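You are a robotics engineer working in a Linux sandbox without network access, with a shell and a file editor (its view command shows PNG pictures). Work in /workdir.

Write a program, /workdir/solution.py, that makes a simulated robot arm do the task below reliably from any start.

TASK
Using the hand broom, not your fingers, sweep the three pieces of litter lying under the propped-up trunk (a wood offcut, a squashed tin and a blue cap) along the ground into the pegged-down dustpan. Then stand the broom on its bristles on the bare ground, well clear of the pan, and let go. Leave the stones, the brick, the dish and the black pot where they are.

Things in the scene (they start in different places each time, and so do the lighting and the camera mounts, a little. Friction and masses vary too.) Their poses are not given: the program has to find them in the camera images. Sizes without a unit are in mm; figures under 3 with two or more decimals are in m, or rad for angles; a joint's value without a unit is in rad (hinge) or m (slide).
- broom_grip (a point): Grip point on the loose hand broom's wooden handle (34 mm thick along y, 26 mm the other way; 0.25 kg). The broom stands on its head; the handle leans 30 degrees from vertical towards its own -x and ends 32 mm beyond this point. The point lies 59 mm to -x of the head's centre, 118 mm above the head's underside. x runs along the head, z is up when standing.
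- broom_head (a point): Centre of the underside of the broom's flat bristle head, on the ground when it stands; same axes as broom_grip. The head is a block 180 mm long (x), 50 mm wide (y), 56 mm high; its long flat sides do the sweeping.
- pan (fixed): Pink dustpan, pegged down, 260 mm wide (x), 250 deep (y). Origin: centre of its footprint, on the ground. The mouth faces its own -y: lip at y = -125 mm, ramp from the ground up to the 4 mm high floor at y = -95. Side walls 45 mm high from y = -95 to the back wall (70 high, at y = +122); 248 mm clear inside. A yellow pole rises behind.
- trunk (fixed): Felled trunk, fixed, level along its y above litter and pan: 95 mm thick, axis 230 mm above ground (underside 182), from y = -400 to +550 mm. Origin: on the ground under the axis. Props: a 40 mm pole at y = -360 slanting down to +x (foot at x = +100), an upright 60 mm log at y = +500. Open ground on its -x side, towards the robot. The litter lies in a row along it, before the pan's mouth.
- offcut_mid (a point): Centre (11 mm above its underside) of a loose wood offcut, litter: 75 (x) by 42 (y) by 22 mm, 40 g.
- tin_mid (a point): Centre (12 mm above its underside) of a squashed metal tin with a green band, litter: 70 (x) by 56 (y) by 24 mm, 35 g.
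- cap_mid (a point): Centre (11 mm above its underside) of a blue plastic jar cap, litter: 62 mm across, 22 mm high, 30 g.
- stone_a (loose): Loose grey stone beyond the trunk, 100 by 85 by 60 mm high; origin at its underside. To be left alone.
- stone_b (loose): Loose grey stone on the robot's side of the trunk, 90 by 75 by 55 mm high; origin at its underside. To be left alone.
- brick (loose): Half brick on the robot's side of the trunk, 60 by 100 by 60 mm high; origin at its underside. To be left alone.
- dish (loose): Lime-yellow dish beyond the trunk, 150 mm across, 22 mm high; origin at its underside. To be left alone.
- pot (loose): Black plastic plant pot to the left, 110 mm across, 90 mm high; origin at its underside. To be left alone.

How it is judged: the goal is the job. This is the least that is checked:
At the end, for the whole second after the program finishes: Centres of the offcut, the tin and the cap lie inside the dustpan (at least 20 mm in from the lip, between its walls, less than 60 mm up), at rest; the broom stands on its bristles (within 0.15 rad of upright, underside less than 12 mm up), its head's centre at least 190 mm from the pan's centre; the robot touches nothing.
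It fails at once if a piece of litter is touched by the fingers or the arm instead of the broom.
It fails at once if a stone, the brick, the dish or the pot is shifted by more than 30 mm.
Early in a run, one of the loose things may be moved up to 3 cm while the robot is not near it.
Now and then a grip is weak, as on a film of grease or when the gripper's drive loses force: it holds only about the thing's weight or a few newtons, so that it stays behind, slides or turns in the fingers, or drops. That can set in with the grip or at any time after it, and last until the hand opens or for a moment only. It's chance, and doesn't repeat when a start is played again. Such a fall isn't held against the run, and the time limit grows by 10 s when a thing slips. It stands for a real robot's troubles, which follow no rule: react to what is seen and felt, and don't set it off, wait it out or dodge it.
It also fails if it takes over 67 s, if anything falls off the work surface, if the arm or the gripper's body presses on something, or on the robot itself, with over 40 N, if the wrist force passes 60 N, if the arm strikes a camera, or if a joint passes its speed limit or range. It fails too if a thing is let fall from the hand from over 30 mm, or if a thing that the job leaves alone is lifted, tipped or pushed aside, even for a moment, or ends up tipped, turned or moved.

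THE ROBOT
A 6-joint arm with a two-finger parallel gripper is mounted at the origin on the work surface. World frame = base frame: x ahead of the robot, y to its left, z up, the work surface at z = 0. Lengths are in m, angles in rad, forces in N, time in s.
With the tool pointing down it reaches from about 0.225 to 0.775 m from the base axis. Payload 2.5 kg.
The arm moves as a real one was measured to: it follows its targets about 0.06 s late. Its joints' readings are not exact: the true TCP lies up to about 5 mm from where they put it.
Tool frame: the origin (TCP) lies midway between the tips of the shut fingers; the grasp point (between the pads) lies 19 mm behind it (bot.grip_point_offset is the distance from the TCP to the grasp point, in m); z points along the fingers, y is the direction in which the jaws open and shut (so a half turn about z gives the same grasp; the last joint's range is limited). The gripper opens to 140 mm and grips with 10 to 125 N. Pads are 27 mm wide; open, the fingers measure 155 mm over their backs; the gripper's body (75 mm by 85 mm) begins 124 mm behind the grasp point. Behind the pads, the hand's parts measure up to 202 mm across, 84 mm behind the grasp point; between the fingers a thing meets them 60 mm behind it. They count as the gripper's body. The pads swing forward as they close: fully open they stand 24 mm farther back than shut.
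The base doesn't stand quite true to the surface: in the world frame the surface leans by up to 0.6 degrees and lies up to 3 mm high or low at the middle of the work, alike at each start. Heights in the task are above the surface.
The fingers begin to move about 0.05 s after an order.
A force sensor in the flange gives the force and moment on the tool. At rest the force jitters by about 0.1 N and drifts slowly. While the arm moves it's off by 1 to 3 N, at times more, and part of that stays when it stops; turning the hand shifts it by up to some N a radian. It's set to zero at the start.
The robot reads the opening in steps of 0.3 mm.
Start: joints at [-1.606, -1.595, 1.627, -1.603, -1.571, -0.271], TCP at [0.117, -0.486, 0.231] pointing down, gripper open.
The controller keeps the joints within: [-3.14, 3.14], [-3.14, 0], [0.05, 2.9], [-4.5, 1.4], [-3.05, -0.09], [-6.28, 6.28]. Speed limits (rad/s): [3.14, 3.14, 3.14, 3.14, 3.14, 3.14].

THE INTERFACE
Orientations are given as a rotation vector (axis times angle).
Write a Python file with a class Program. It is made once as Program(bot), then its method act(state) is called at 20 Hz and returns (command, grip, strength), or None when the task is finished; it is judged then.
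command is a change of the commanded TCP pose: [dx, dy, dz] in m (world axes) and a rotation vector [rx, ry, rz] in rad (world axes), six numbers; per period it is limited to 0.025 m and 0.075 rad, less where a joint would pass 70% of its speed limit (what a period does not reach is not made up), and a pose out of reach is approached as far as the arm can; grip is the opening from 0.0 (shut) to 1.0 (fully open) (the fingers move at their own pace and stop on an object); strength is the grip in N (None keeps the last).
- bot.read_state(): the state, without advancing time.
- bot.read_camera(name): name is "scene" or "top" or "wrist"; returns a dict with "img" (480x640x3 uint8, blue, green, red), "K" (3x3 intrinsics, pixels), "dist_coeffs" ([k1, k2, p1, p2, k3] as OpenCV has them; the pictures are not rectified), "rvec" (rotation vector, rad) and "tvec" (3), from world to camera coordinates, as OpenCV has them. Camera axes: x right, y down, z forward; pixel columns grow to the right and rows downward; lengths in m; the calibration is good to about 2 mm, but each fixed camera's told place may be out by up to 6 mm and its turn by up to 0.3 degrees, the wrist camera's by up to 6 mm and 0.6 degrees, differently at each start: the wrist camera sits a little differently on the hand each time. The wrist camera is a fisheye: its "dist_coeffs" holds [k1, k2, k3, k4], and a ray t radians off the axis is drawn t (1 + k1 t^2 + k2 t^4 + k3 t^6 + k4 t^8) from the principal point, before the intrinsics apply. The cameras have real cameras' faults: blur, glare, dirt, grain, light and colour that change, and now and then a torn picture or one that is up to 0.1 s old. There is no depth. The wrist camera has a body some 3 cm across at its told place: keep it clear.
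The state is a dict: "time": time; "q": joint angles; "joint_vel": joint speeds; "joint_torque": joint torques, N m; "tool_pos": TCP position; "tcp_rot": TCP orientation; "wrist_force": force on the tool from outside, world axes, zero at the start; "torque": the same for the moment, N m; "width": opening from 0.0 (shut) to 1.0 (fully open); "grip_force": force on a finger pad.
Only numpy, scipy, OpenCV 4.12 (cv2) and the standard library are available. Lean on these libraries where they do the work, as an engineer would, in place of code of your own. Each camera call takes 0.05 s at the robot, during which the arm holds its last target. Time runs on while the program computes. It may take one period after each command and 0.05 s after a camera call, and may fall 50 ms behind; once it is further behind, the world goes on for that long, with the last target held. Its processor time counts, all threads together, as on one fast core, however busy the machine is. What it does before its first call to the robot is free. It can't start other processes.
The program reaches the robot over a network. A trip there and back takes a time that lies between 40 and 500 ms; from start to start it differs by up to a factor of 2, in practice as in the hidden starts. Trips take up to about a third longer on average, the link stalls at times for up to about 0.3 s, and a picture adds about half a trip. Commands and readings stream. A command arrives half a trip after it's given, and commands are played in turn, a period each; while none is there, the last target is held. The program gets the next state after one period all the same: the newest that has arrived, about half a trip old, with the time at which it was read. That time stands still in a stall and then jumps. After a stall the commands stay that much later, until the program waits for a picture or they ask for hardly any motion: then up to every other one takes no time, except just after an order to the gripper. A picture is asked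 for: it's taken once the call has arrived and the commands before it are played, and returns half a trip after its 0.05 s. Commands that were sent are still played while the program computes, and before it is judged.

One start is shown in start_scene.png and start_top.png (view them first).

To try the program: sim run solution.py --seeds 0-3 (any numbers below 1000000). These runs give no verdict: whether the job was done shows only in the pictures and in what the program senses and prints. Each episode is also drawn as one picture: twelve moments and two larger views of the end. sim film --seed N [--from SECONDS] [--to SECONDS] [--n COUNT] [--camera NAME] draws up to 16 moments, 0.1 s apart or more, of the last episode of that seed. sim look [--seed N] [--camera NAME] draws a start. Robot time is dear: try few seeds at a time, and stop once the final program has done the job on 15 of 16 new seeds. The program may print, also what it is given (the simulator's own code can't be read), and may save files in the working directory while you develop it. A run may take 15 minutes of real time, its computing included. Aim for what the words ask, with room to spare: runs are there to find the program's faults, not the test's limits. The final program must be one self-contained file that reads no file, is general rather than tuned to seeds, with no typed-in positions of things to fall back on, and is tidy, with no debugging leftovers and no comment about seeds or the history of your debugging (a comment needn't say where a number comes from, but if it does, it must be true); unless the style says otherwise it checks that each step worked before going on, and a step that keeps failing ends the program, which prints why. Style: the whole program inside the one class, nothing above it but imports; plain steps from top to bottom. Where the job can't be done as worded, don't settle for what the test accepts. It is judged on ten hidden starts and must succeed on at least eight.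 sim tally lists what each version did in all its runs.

```bash
cd /workdir; ls -la; sim --help; nproc; python3 -c "import cv2,scipy,numpy;print(cv2.__version__,scipy.__version__,numpy.__version__)"
```

View /workdir/start_scene.png

View /workdir/start_top.png

```text
total 808
drwxr-xr-x  3 agent agent   4096 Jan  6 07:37 .
drwxr-xr-x 23 root  root    4096 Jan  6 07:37 ..
drwxr-xr-x  2 agent agent   4096 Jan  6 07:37 pics
-rw-r--r--  1 agent agent 411132 Jan  1  1970 start_scene.png
-rw-r--r--  1 agent agent 399121 Jan  1  1970 start_top.png
usage: sim [-h] {run,look,film,tally} ...

positional arguments:
  {run,look,film,tally}

options:
  -h, --help            show this help message and exit
4
4.12.0 1.16.1 2.3.5
```

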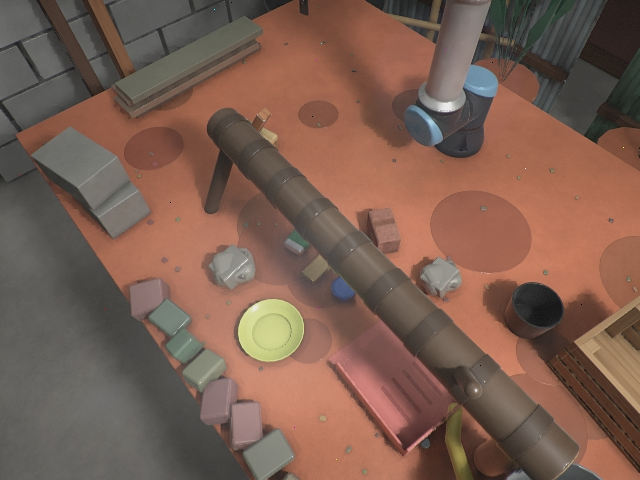

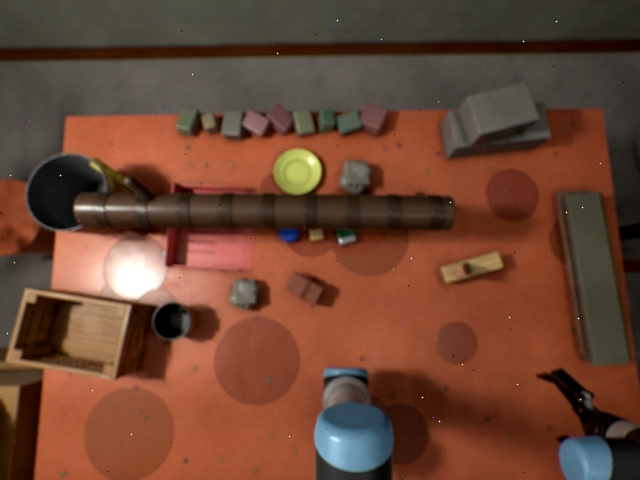

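```bash
cd /workdir; for c in run look film tally; do sim $c --help; done; ls pics; for s in 0 1 2 3; do sim look --seed $s; done; sim look --seed 0 --camera wrist; ls pics
```

```text
usage: sim run [-h] [--seeds SEEDS] [--film] program

positional arguments:
  program

options:
  -h, --help     show this help message and exit
  --seeds SEEDS
  --film
usage: sim look [-h] [--seed SEED] [--camera CAMERA]

options:
  -h, --help       show this help message and exit
  --seed SEED
  --camera CAMERA
usage: sim film [-h] [--seed SEED] [--from START] [--to STOP] [--n N]
                [--camera CAMERA]

options:
  -h, --help       show this help message and exit
  --seed SEED
  --from START
  --to STOP
  --n N
  --camera CAMERA
usage: sim tally [-h] [program]

positional arguments:
  program

options:
  -h, --help  show this help message and exit
picture: /workdir/pics/look_1.png
picture: /workdir/pics/look_2.png
picture: /workdir/pics/look_3.png
picture: /workdir/pics/look_4.png
picture: /workdir/pics/look_5.png
look_1.png
look_2.png
look_3.png
look_4.png
look_5.png
```

View /workdir/pics/look_1.png

View /workdir/pics/look_2.png

View /workdir/pics/look_3.png

View /workdir/pics/look_5.png

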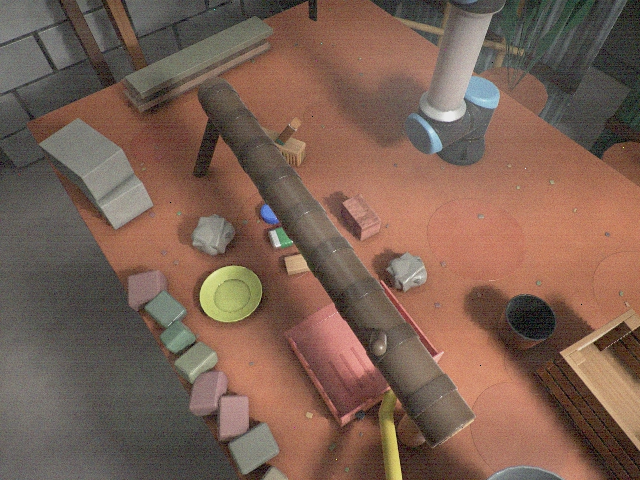

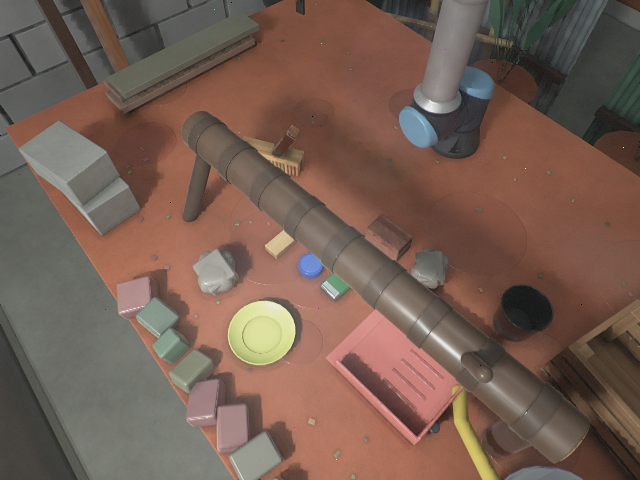

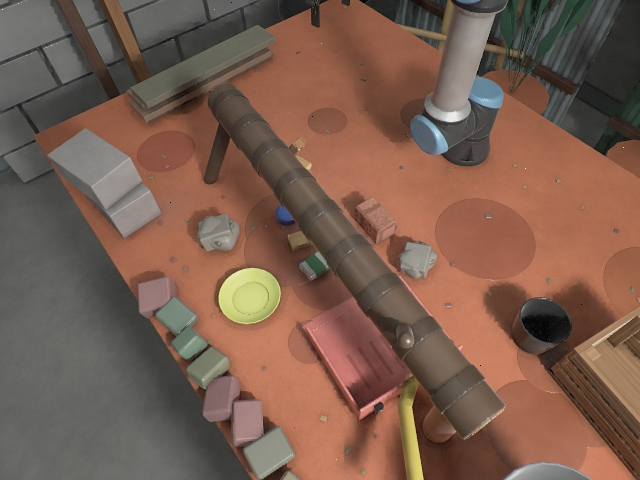

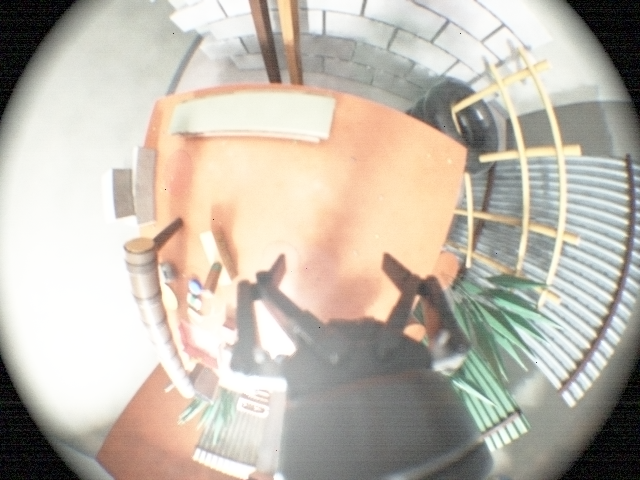

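```bash
cd /workdir; mkdir -p data dev; cat > dev/grab.py <<'E'
import numpy as np, pickle, time, os
class Program:
    def __init__(s,bot):
        s.bot=bot
    def act(s,state):
        d={'state':state,'off':s.bot.grip_point_offset}
        for n in ('scene','top','wrist'):
            d[n]=[]
            for i in range(2):
                d[n].append(s.bot.read_camera(n)); print(n,s.bot.read_state()['time'])
        print(state, [a for a in dir(s.bot) if a[0]!='_'])
        pickle.dump(d,open('/workdir/data/g_%d.pkl'%(time.time()*1000),'wb'))
        return None
E
time sim run dev/grab.py --seeds 0; ls data
```

```text
seed 0: ran (3.28 s)
  peaks (forces smoothed over 0.04 s; joint_speed as a share of its limit): {'wrist_N': 0.02, 'joint_speed': 0.0}
  printed:
    scene 0.225
    scene 0.5667
    top 0.8833
    top 1.2
    wrist 1.525
    wrist 1.8833
    {'time': 0.0, 'q': array([-1.606308, -1.5945  ,  1.627212, -1.6035  , -1.5708  , -0.27132 ]), 'joint_vel': array([ 0.00186504, -0.00115552, -0.00366491, -0.0015847 , -0.00318246,
           -0.00019969]), 'joint_torque': array([ 3.16904237e-01, -2.28210334e+01, -2.36754342e+01, -2.67055118e+00,
            2.20978444e-02,  1.91285274e-02]), 'tool_pos': array([ 0.11681137, -0.48616811,  0.23119296]), 'tcp_rot': array([-2.46732600e+00,  1.94470518e+00,  1.23822093e-05]), 'wrist_force': array([0., 0., 0.]), 'torque': array([-5.66847797e-05, -7.97572960e-04,  4.82460178e-04]), 'grip_force': 0.0, 'width': 1.0001} ['MotionError', 'grip_point_offset', 'read_camera', 'read_state']
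1 run
g_1799221097611.pkl

real	0m4.654s
user	0m0.030s
sys	0m0.004s
```

```bash
cd /workdir; mv data/g_*.pkl data/s0.pkl; sed -i 's/; print(n,s.bot.read_state()\[.time.\])//; s/print(state, .*/print(s.bot.read_state()["time"])/' dev/grab.py; for s in 1 2 3 4 5 6 7; do sim run dev/grab.py --seeds $s | grep -A1 printed; mv data/g_*.pkl data/s$s.pkl; done
python3 - <<'E'
import pickle,numpy as np,cv2
from scipy.spatial.transform import Rotation as R
np.set_printoptions(precision=4,suppress=True)
for s in range(8):
    d=pickle.load(open(f'data/s{s}.pkl','rb'))
    for n in ('scene','top','wrist'):
        c=d[n][0]; Rm=R.from_rotvec(c['rvec']).as_matrix(); C=-Rm.T@c['tvec']
        if s<3: print(s,n,np.array(c['K'])[[0,1,0,1],[0,1,2,2]],c['dist_coeffs'],C,Rm[2])
        if n=='wrist':
            Rt=R.from_rotvec(d['state']['tcp_rot']).as_matrix()
            print('   in tool',Rt.T@(C-d['state']['tool_pos']), (Rm@Rt).ravel())
print(d['off'])
D=[pickle.load(open(f'data/s{s}.pkl','rb')) for s in range(8)]
for n in ('scene','top','wrist'):
    im=[d[n][0]['img'] for d in D]
    cv2.imwrite(f'pics/m_{n}.png',np.vstack([np.hstack(im[0:3]),np.hstack(im[3:6]),np.hstack(im[6:8]+[D[7][n][1]['img']])]))
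E
```

View /workdir/pics/m_top.png

View /workdir/pics/m_scene.png

View /workdir/pics/m_wrist.png

```text
  printed:
    1.8
  printed:
    1.5667
  printed:
    1.8917
  printed:
    1.8417
  printed:
    1.5083
  printed:
    1.8083
  printed:
    1.7917
0 scene [463.7067 463.8733 321.42   239.5933] [ 0.0087 -0.0566 -0.0003  0.0001  0.0376] [0.9373 0.5287 1.0252] [-0.3414 -0.4241 -0.8388]
0 top [391.65 391.16 327.07 241.83] [-0.0529  0.0621  0.0002  0.0004 -0.021 ] [0.3752 0.0473 1.2212] [ 0.1722 -0.0078 -0.985 ]
0 wrist [152.5  152.2  320.5  237.15] [ 0.1013 -0.0175  0.      0.    ] [ 0.1526 -0.5631  0.4562] [-0.0579  0.2445 -0.9679]
   in tool [ 0.0832 -0.0168 -0.225 ] [-0.0001  1.      0.0008 -0.9679  0.0001 -0.2512 -0.2512 -0.0008  0.9679]
1 scene [463.7067 463.8733 321.42   239.5933] [ 0.0087 -0.0566 -0.0003  0.0001  0.0376] [0.9397 0.5071 0.987 ] [-0.3531 -0.4113 -0.8403]
1 top [391.65 391.16 327.07 241.83] [-0.0529  0.0621  0.0002  0.0004 -0.021 ] [0.3579 0.058  1.2424] [ 0.1804 -0.004  -0.9836]
1 wrist [152.5  152.2  320.5  237.15] [ 0.1013 -0.0175  0.      0.    ] [ 0.1526 -0.5631  0.4562] [-0.0579  0.2445 -0.9679]
   in tool [ 0.0832 -0.0168 -0.225 ] [-0.0001  1.      0.0008 -0.9679  0.0001 -0.2512 -0.2512 -0.0008  0.9679]
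2 scene [463.7067 463.8733 321.42   239.5933] [ 0.0087 -0.0566 -0.0003  0.0001  0.0376] [0.9565 0.5347 1.0108] [-0.3427 -0.4405 -0.8297]
2 top [391.65 391.16 327.07 241.83] [-0.0529  0.0621  0.0002  0.0004 -0.021 ] [0.3694 0.075  1.2475] [ 0.1759 -0.0294 -0.984 ]
2 wrist [152.5  152.2  320.5  237.15] [ 0.1013 -0.0175  0.      0.    ] [ 0.1526 -0.5632  0.4562] [-0.0579  0.2445 -0.9679]
   in tool [ 0.0832 -0.0168 -0.225 ] [-0.0001  1.      0.0008 -0.9679  0.0001 -0.2512 -0.2512 -0.0008  0.9679]
   in tool [ 0.0832 -0.0168 -0.225 ] [-0.0001  1.      0.0008 -0.9679  0.0001 -0.2512 -0.2512 -0.0008  0.9679]
   in tool [ 0.0832 -0.0168 -0.225 ] [-0.0001  1.      0.0008 -0.9679  0.0001 -0.2512 -0.2512 -0.0008  0.9679]
   in tool [ 0.0832 -0.0168 -0.225 ] [-0.0001  1.      0.0008 -0.9679  0.0001 -0.2512 -0.2512 -0.0008  0.9679]
   in tool [ 0.0832 -0.0168 -0.225 ] [-0.0001  1.      0.0008 -0.9679  0.0002 -0.2512 -0.2512 -0.0008  0.9679]
   in tool [ 0.0832 -0.0168 -0.225 ] [-0.0001  1.      0.0008 -0.9679  0.0001 -0.2512 -0.2512 -0.0008  0.9679]
0.0188
```

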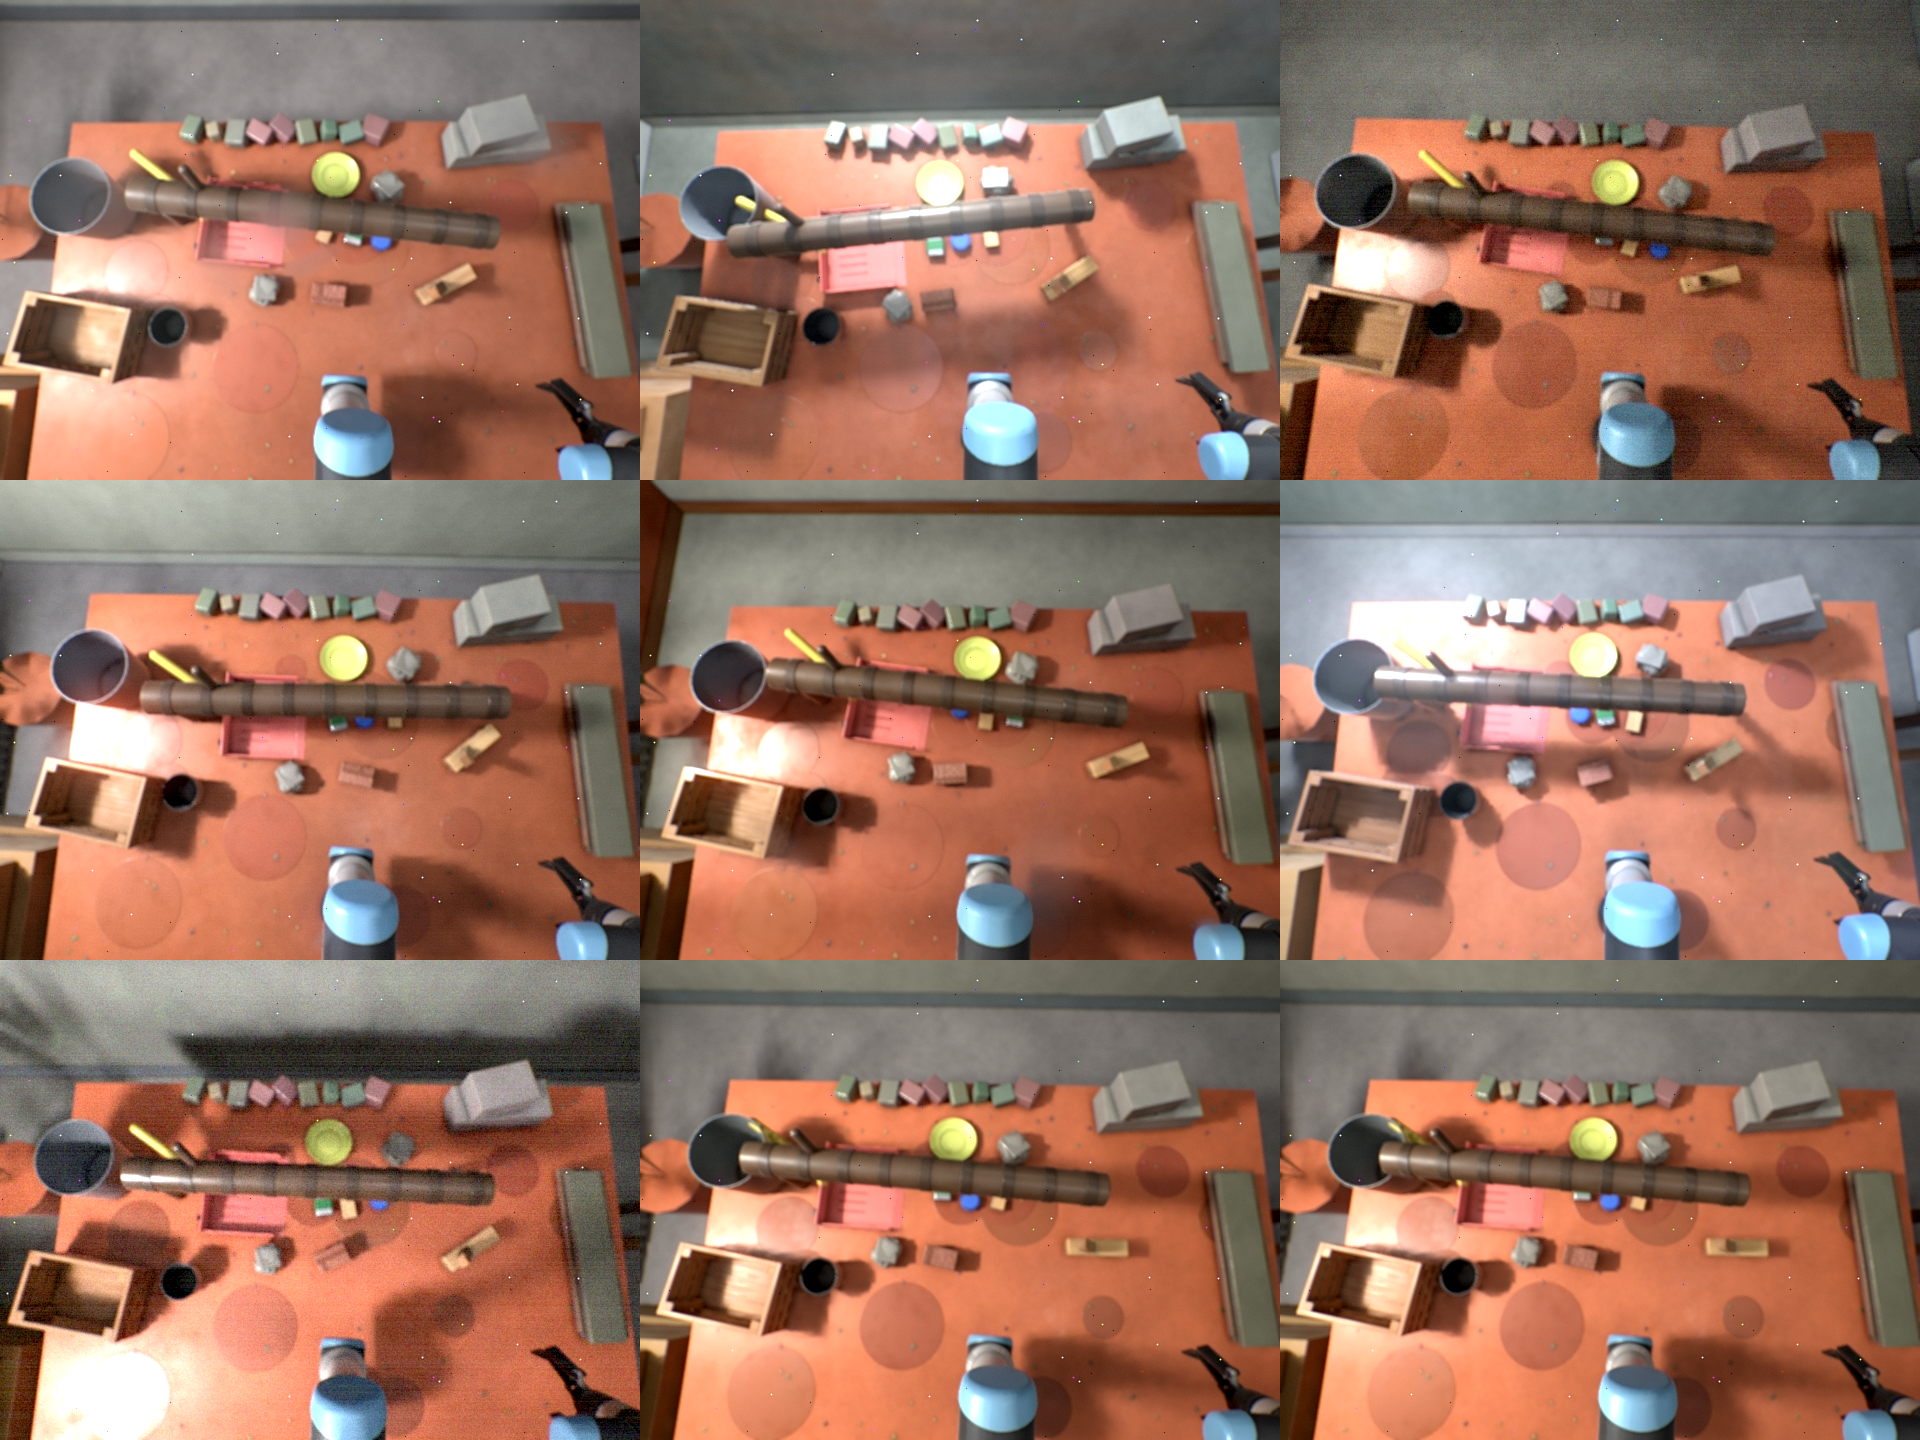

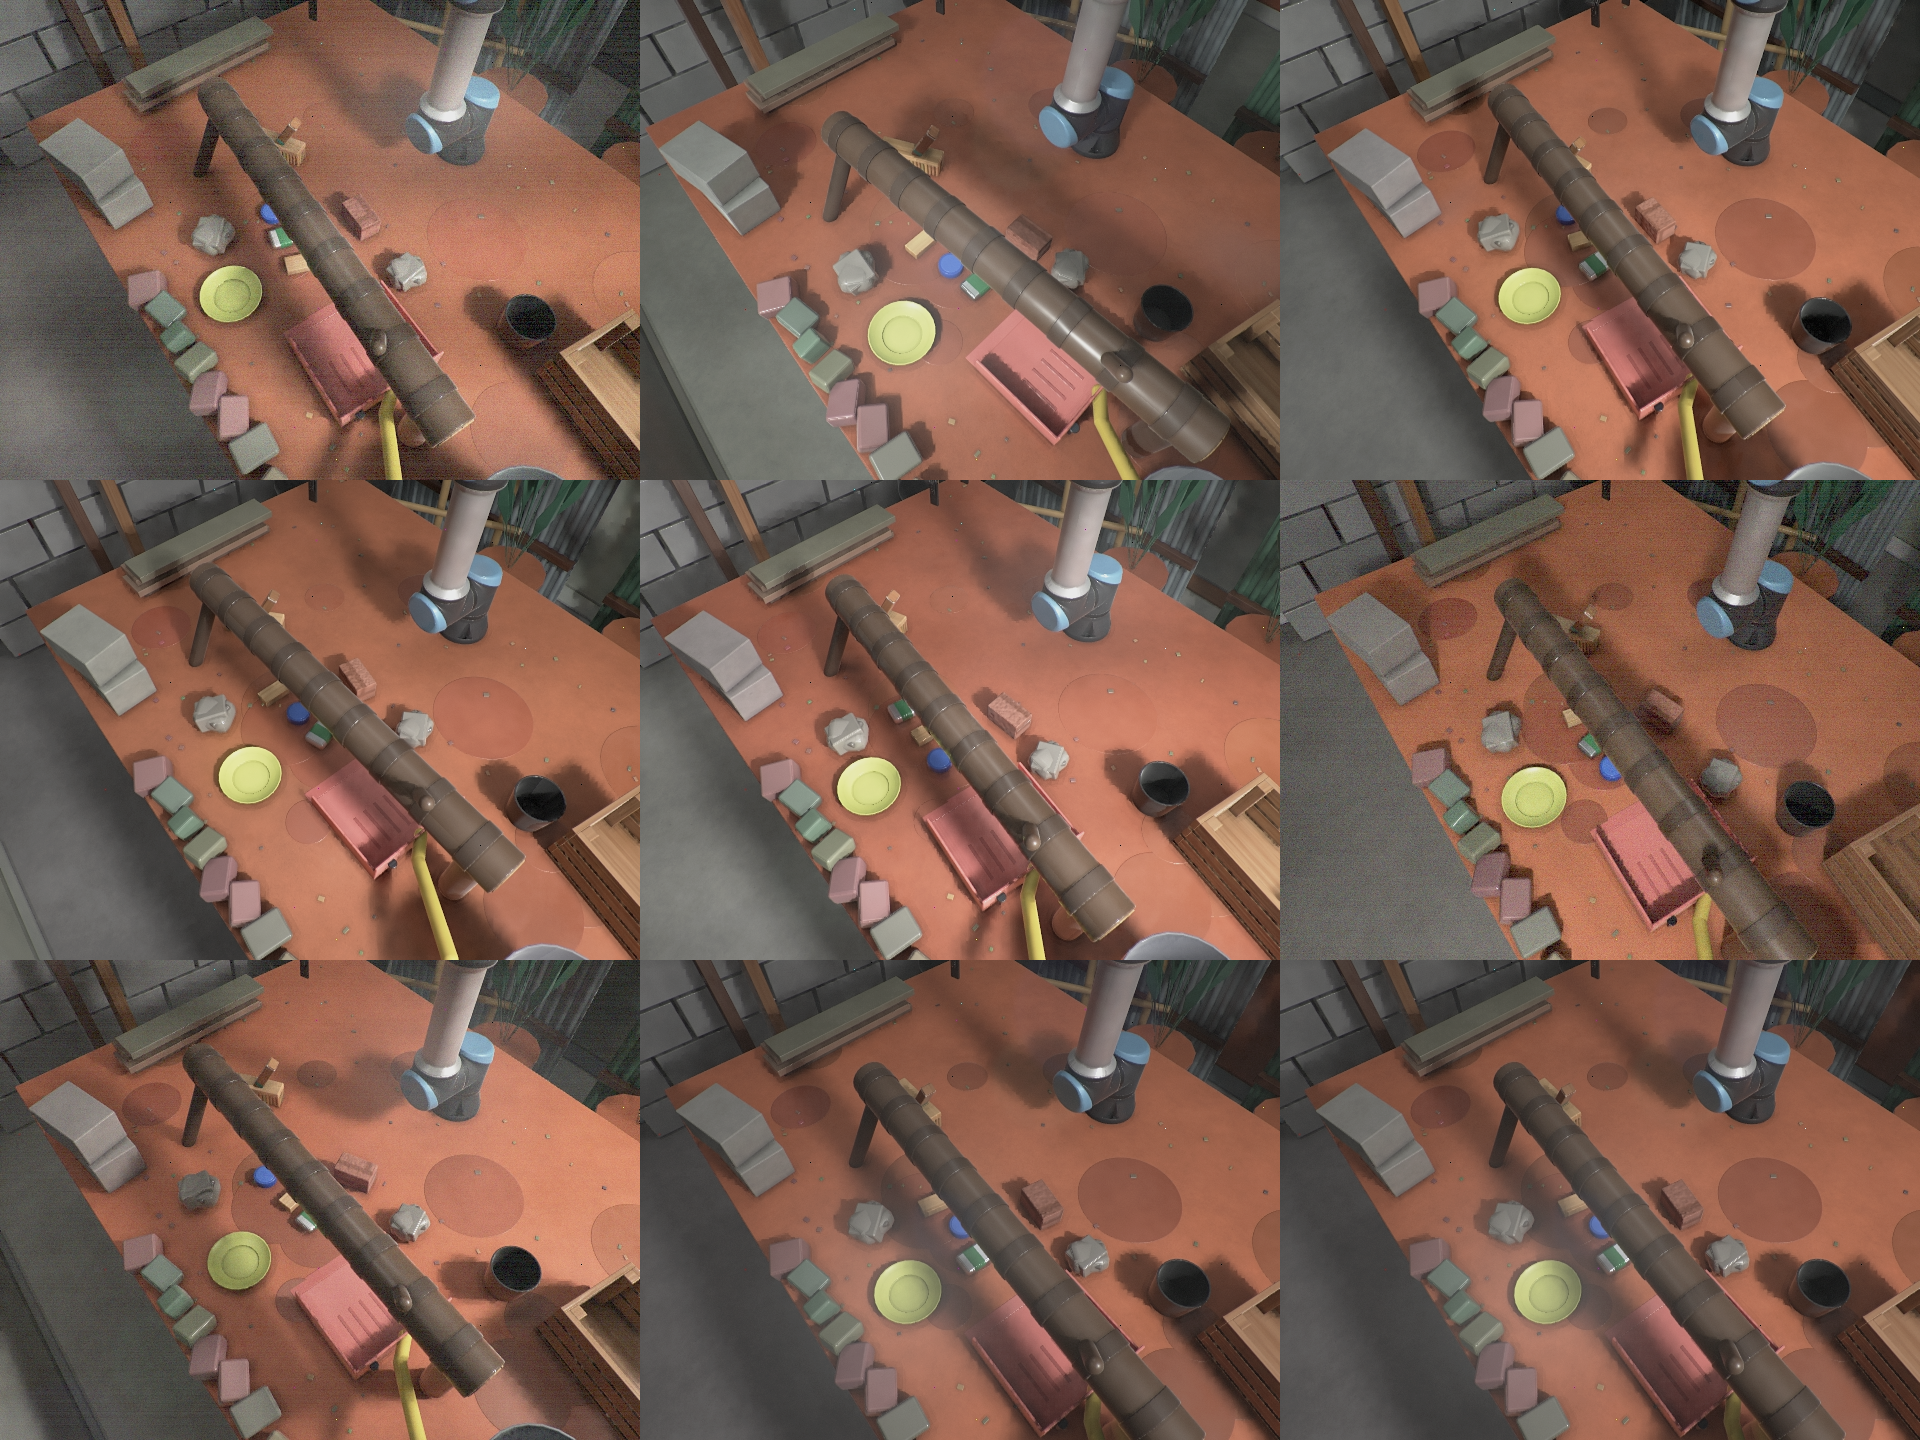

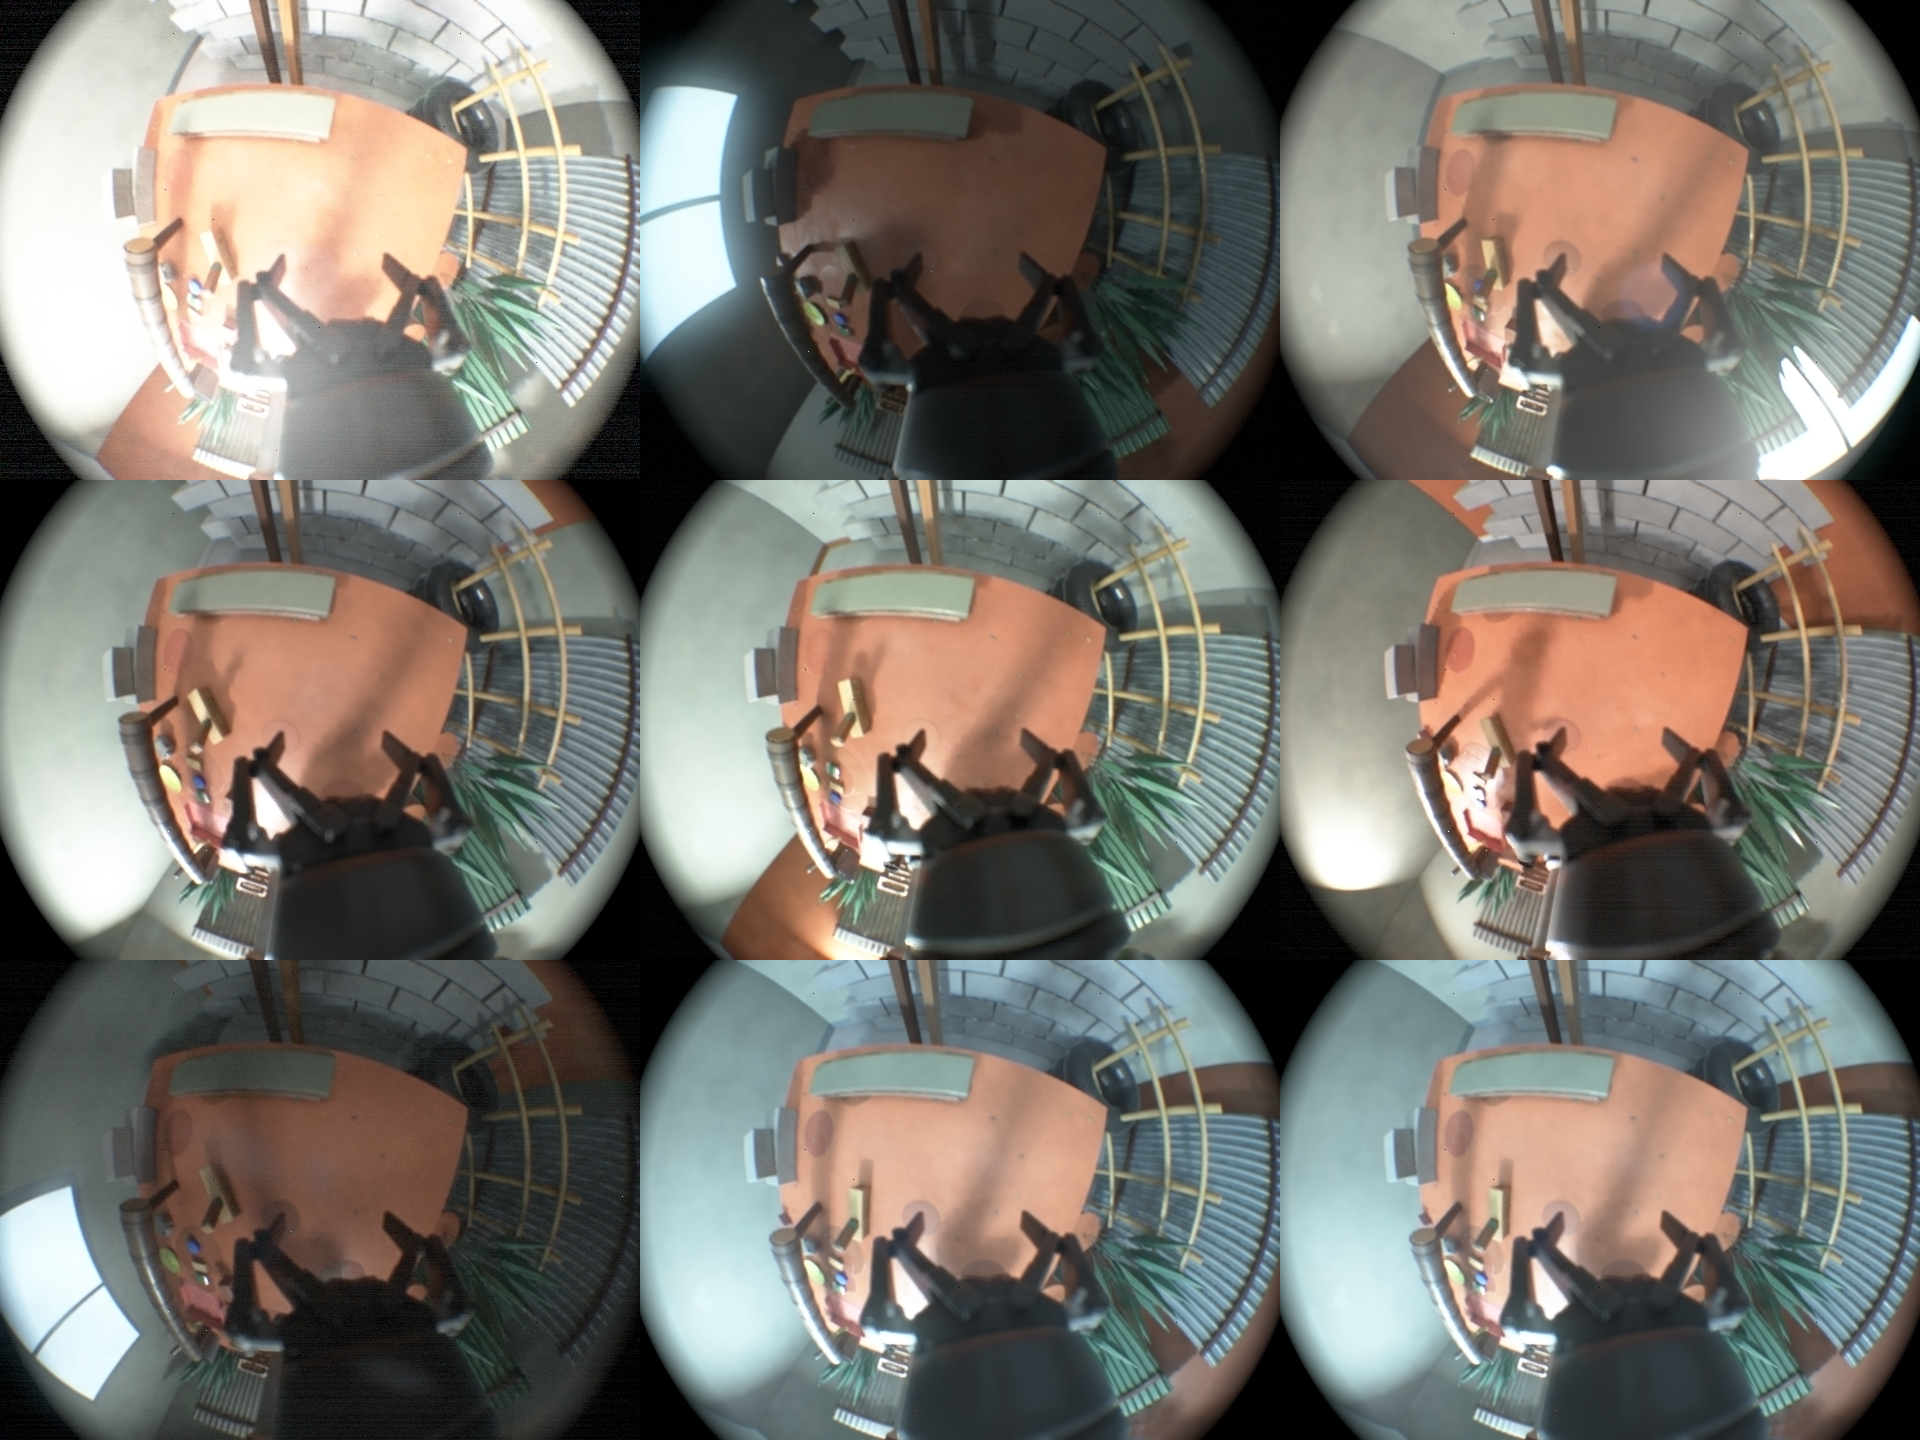

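```bash
cd /workdir; cat > dev/u.py <<'E'
import pickle,numpy as np,cv2
from scipy.spatial.transform import Rotation as R
np.set_printoptions(precision=4,suppress=True,linewidth=160)
def load(s): return pickle.load(open(f'/workdir/data/s{s}.pkl','rb'))
def proj(c,P):
    P=np.asarray(P,float); sh=P.shape[:-1]
    X=R.from_rotvec(c['rvec']).apply(P.reshape(-1,3))+c['tvec']; K=np.array(c['K']); d=c['dist_coeffs']
    if len(d)==4:
        r=np.hypot(X[:,0],X[:,1])+1e-12; t=np.arctan2(r,X[:,2]); td=t*(1+d[0]*t**2+d[1]*t**4)
        u=X[:,:2]*(td/r)[:,None]
    else:
        x,y=X[:,0]/X[:,2],X[:,1]/X[:,2]; r2=x*x+y*y; f=1+d[0]*r2+d[1]*r2**2+d[4]*r2**3
        u=np.c_[x*f+2*d[2]*x*y+d[3]*(r2+2*x*x),y*f+d[2]*(r2+2*y*y)+2*d[3]*x*y]
    return (u*[K[0,0],K[1,1]]+K[:2,2]).reshape(sh+(2,))
def ortho(c,z,xr=(0.2,0.9),yr=(-0.55,0.6),res=0.0012,grid=True):
    xs=np.arange(xr[1],xr[0],-res); ys=np.arange(yr[1],yr[0],-res)
    X,Y=np.meshgrid(xs,ys,indexing='ij')
    uv=proj(c,np.dstack([X,Y,X*0+z])).astype(np.float32)
    im=cv2.remap(c['img'],uv[...,0],uv[...,1],cv2.INTER_CUBIC)
    if grid:
        for x in np.arange(-1,1,.1):
            for y in np.arange(-1,1,.1):
                p=(int((yr[1]-y)/res),int((xr[1]-x)/res)); cv2.drawMarker(im,p,(255,255,0),cv2.MARKER_CROSS,6)
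        for x in np.arange(-1,1,.1): cv2.putText(im,'%.1f'%x,(0,int((xr[1]-x)/res)),0,.4,(255,255,255))
        for y in np.arange(-1,1,.1): cv2.putText(im,'%.1f'%y,(int((yr[1]-y)/res),12),0,.4,(255,255,255))
    return im
E
cd dev; python3 - <<'E'
from u import *
cv2.imwrite('../pics/o.png',np.vstack([np.hstack([ortho(load(s)[n][0],0.01) for n in('top','scene')]) for s in (0,1,6)]))
E
```

View /workdir/pics/o.png

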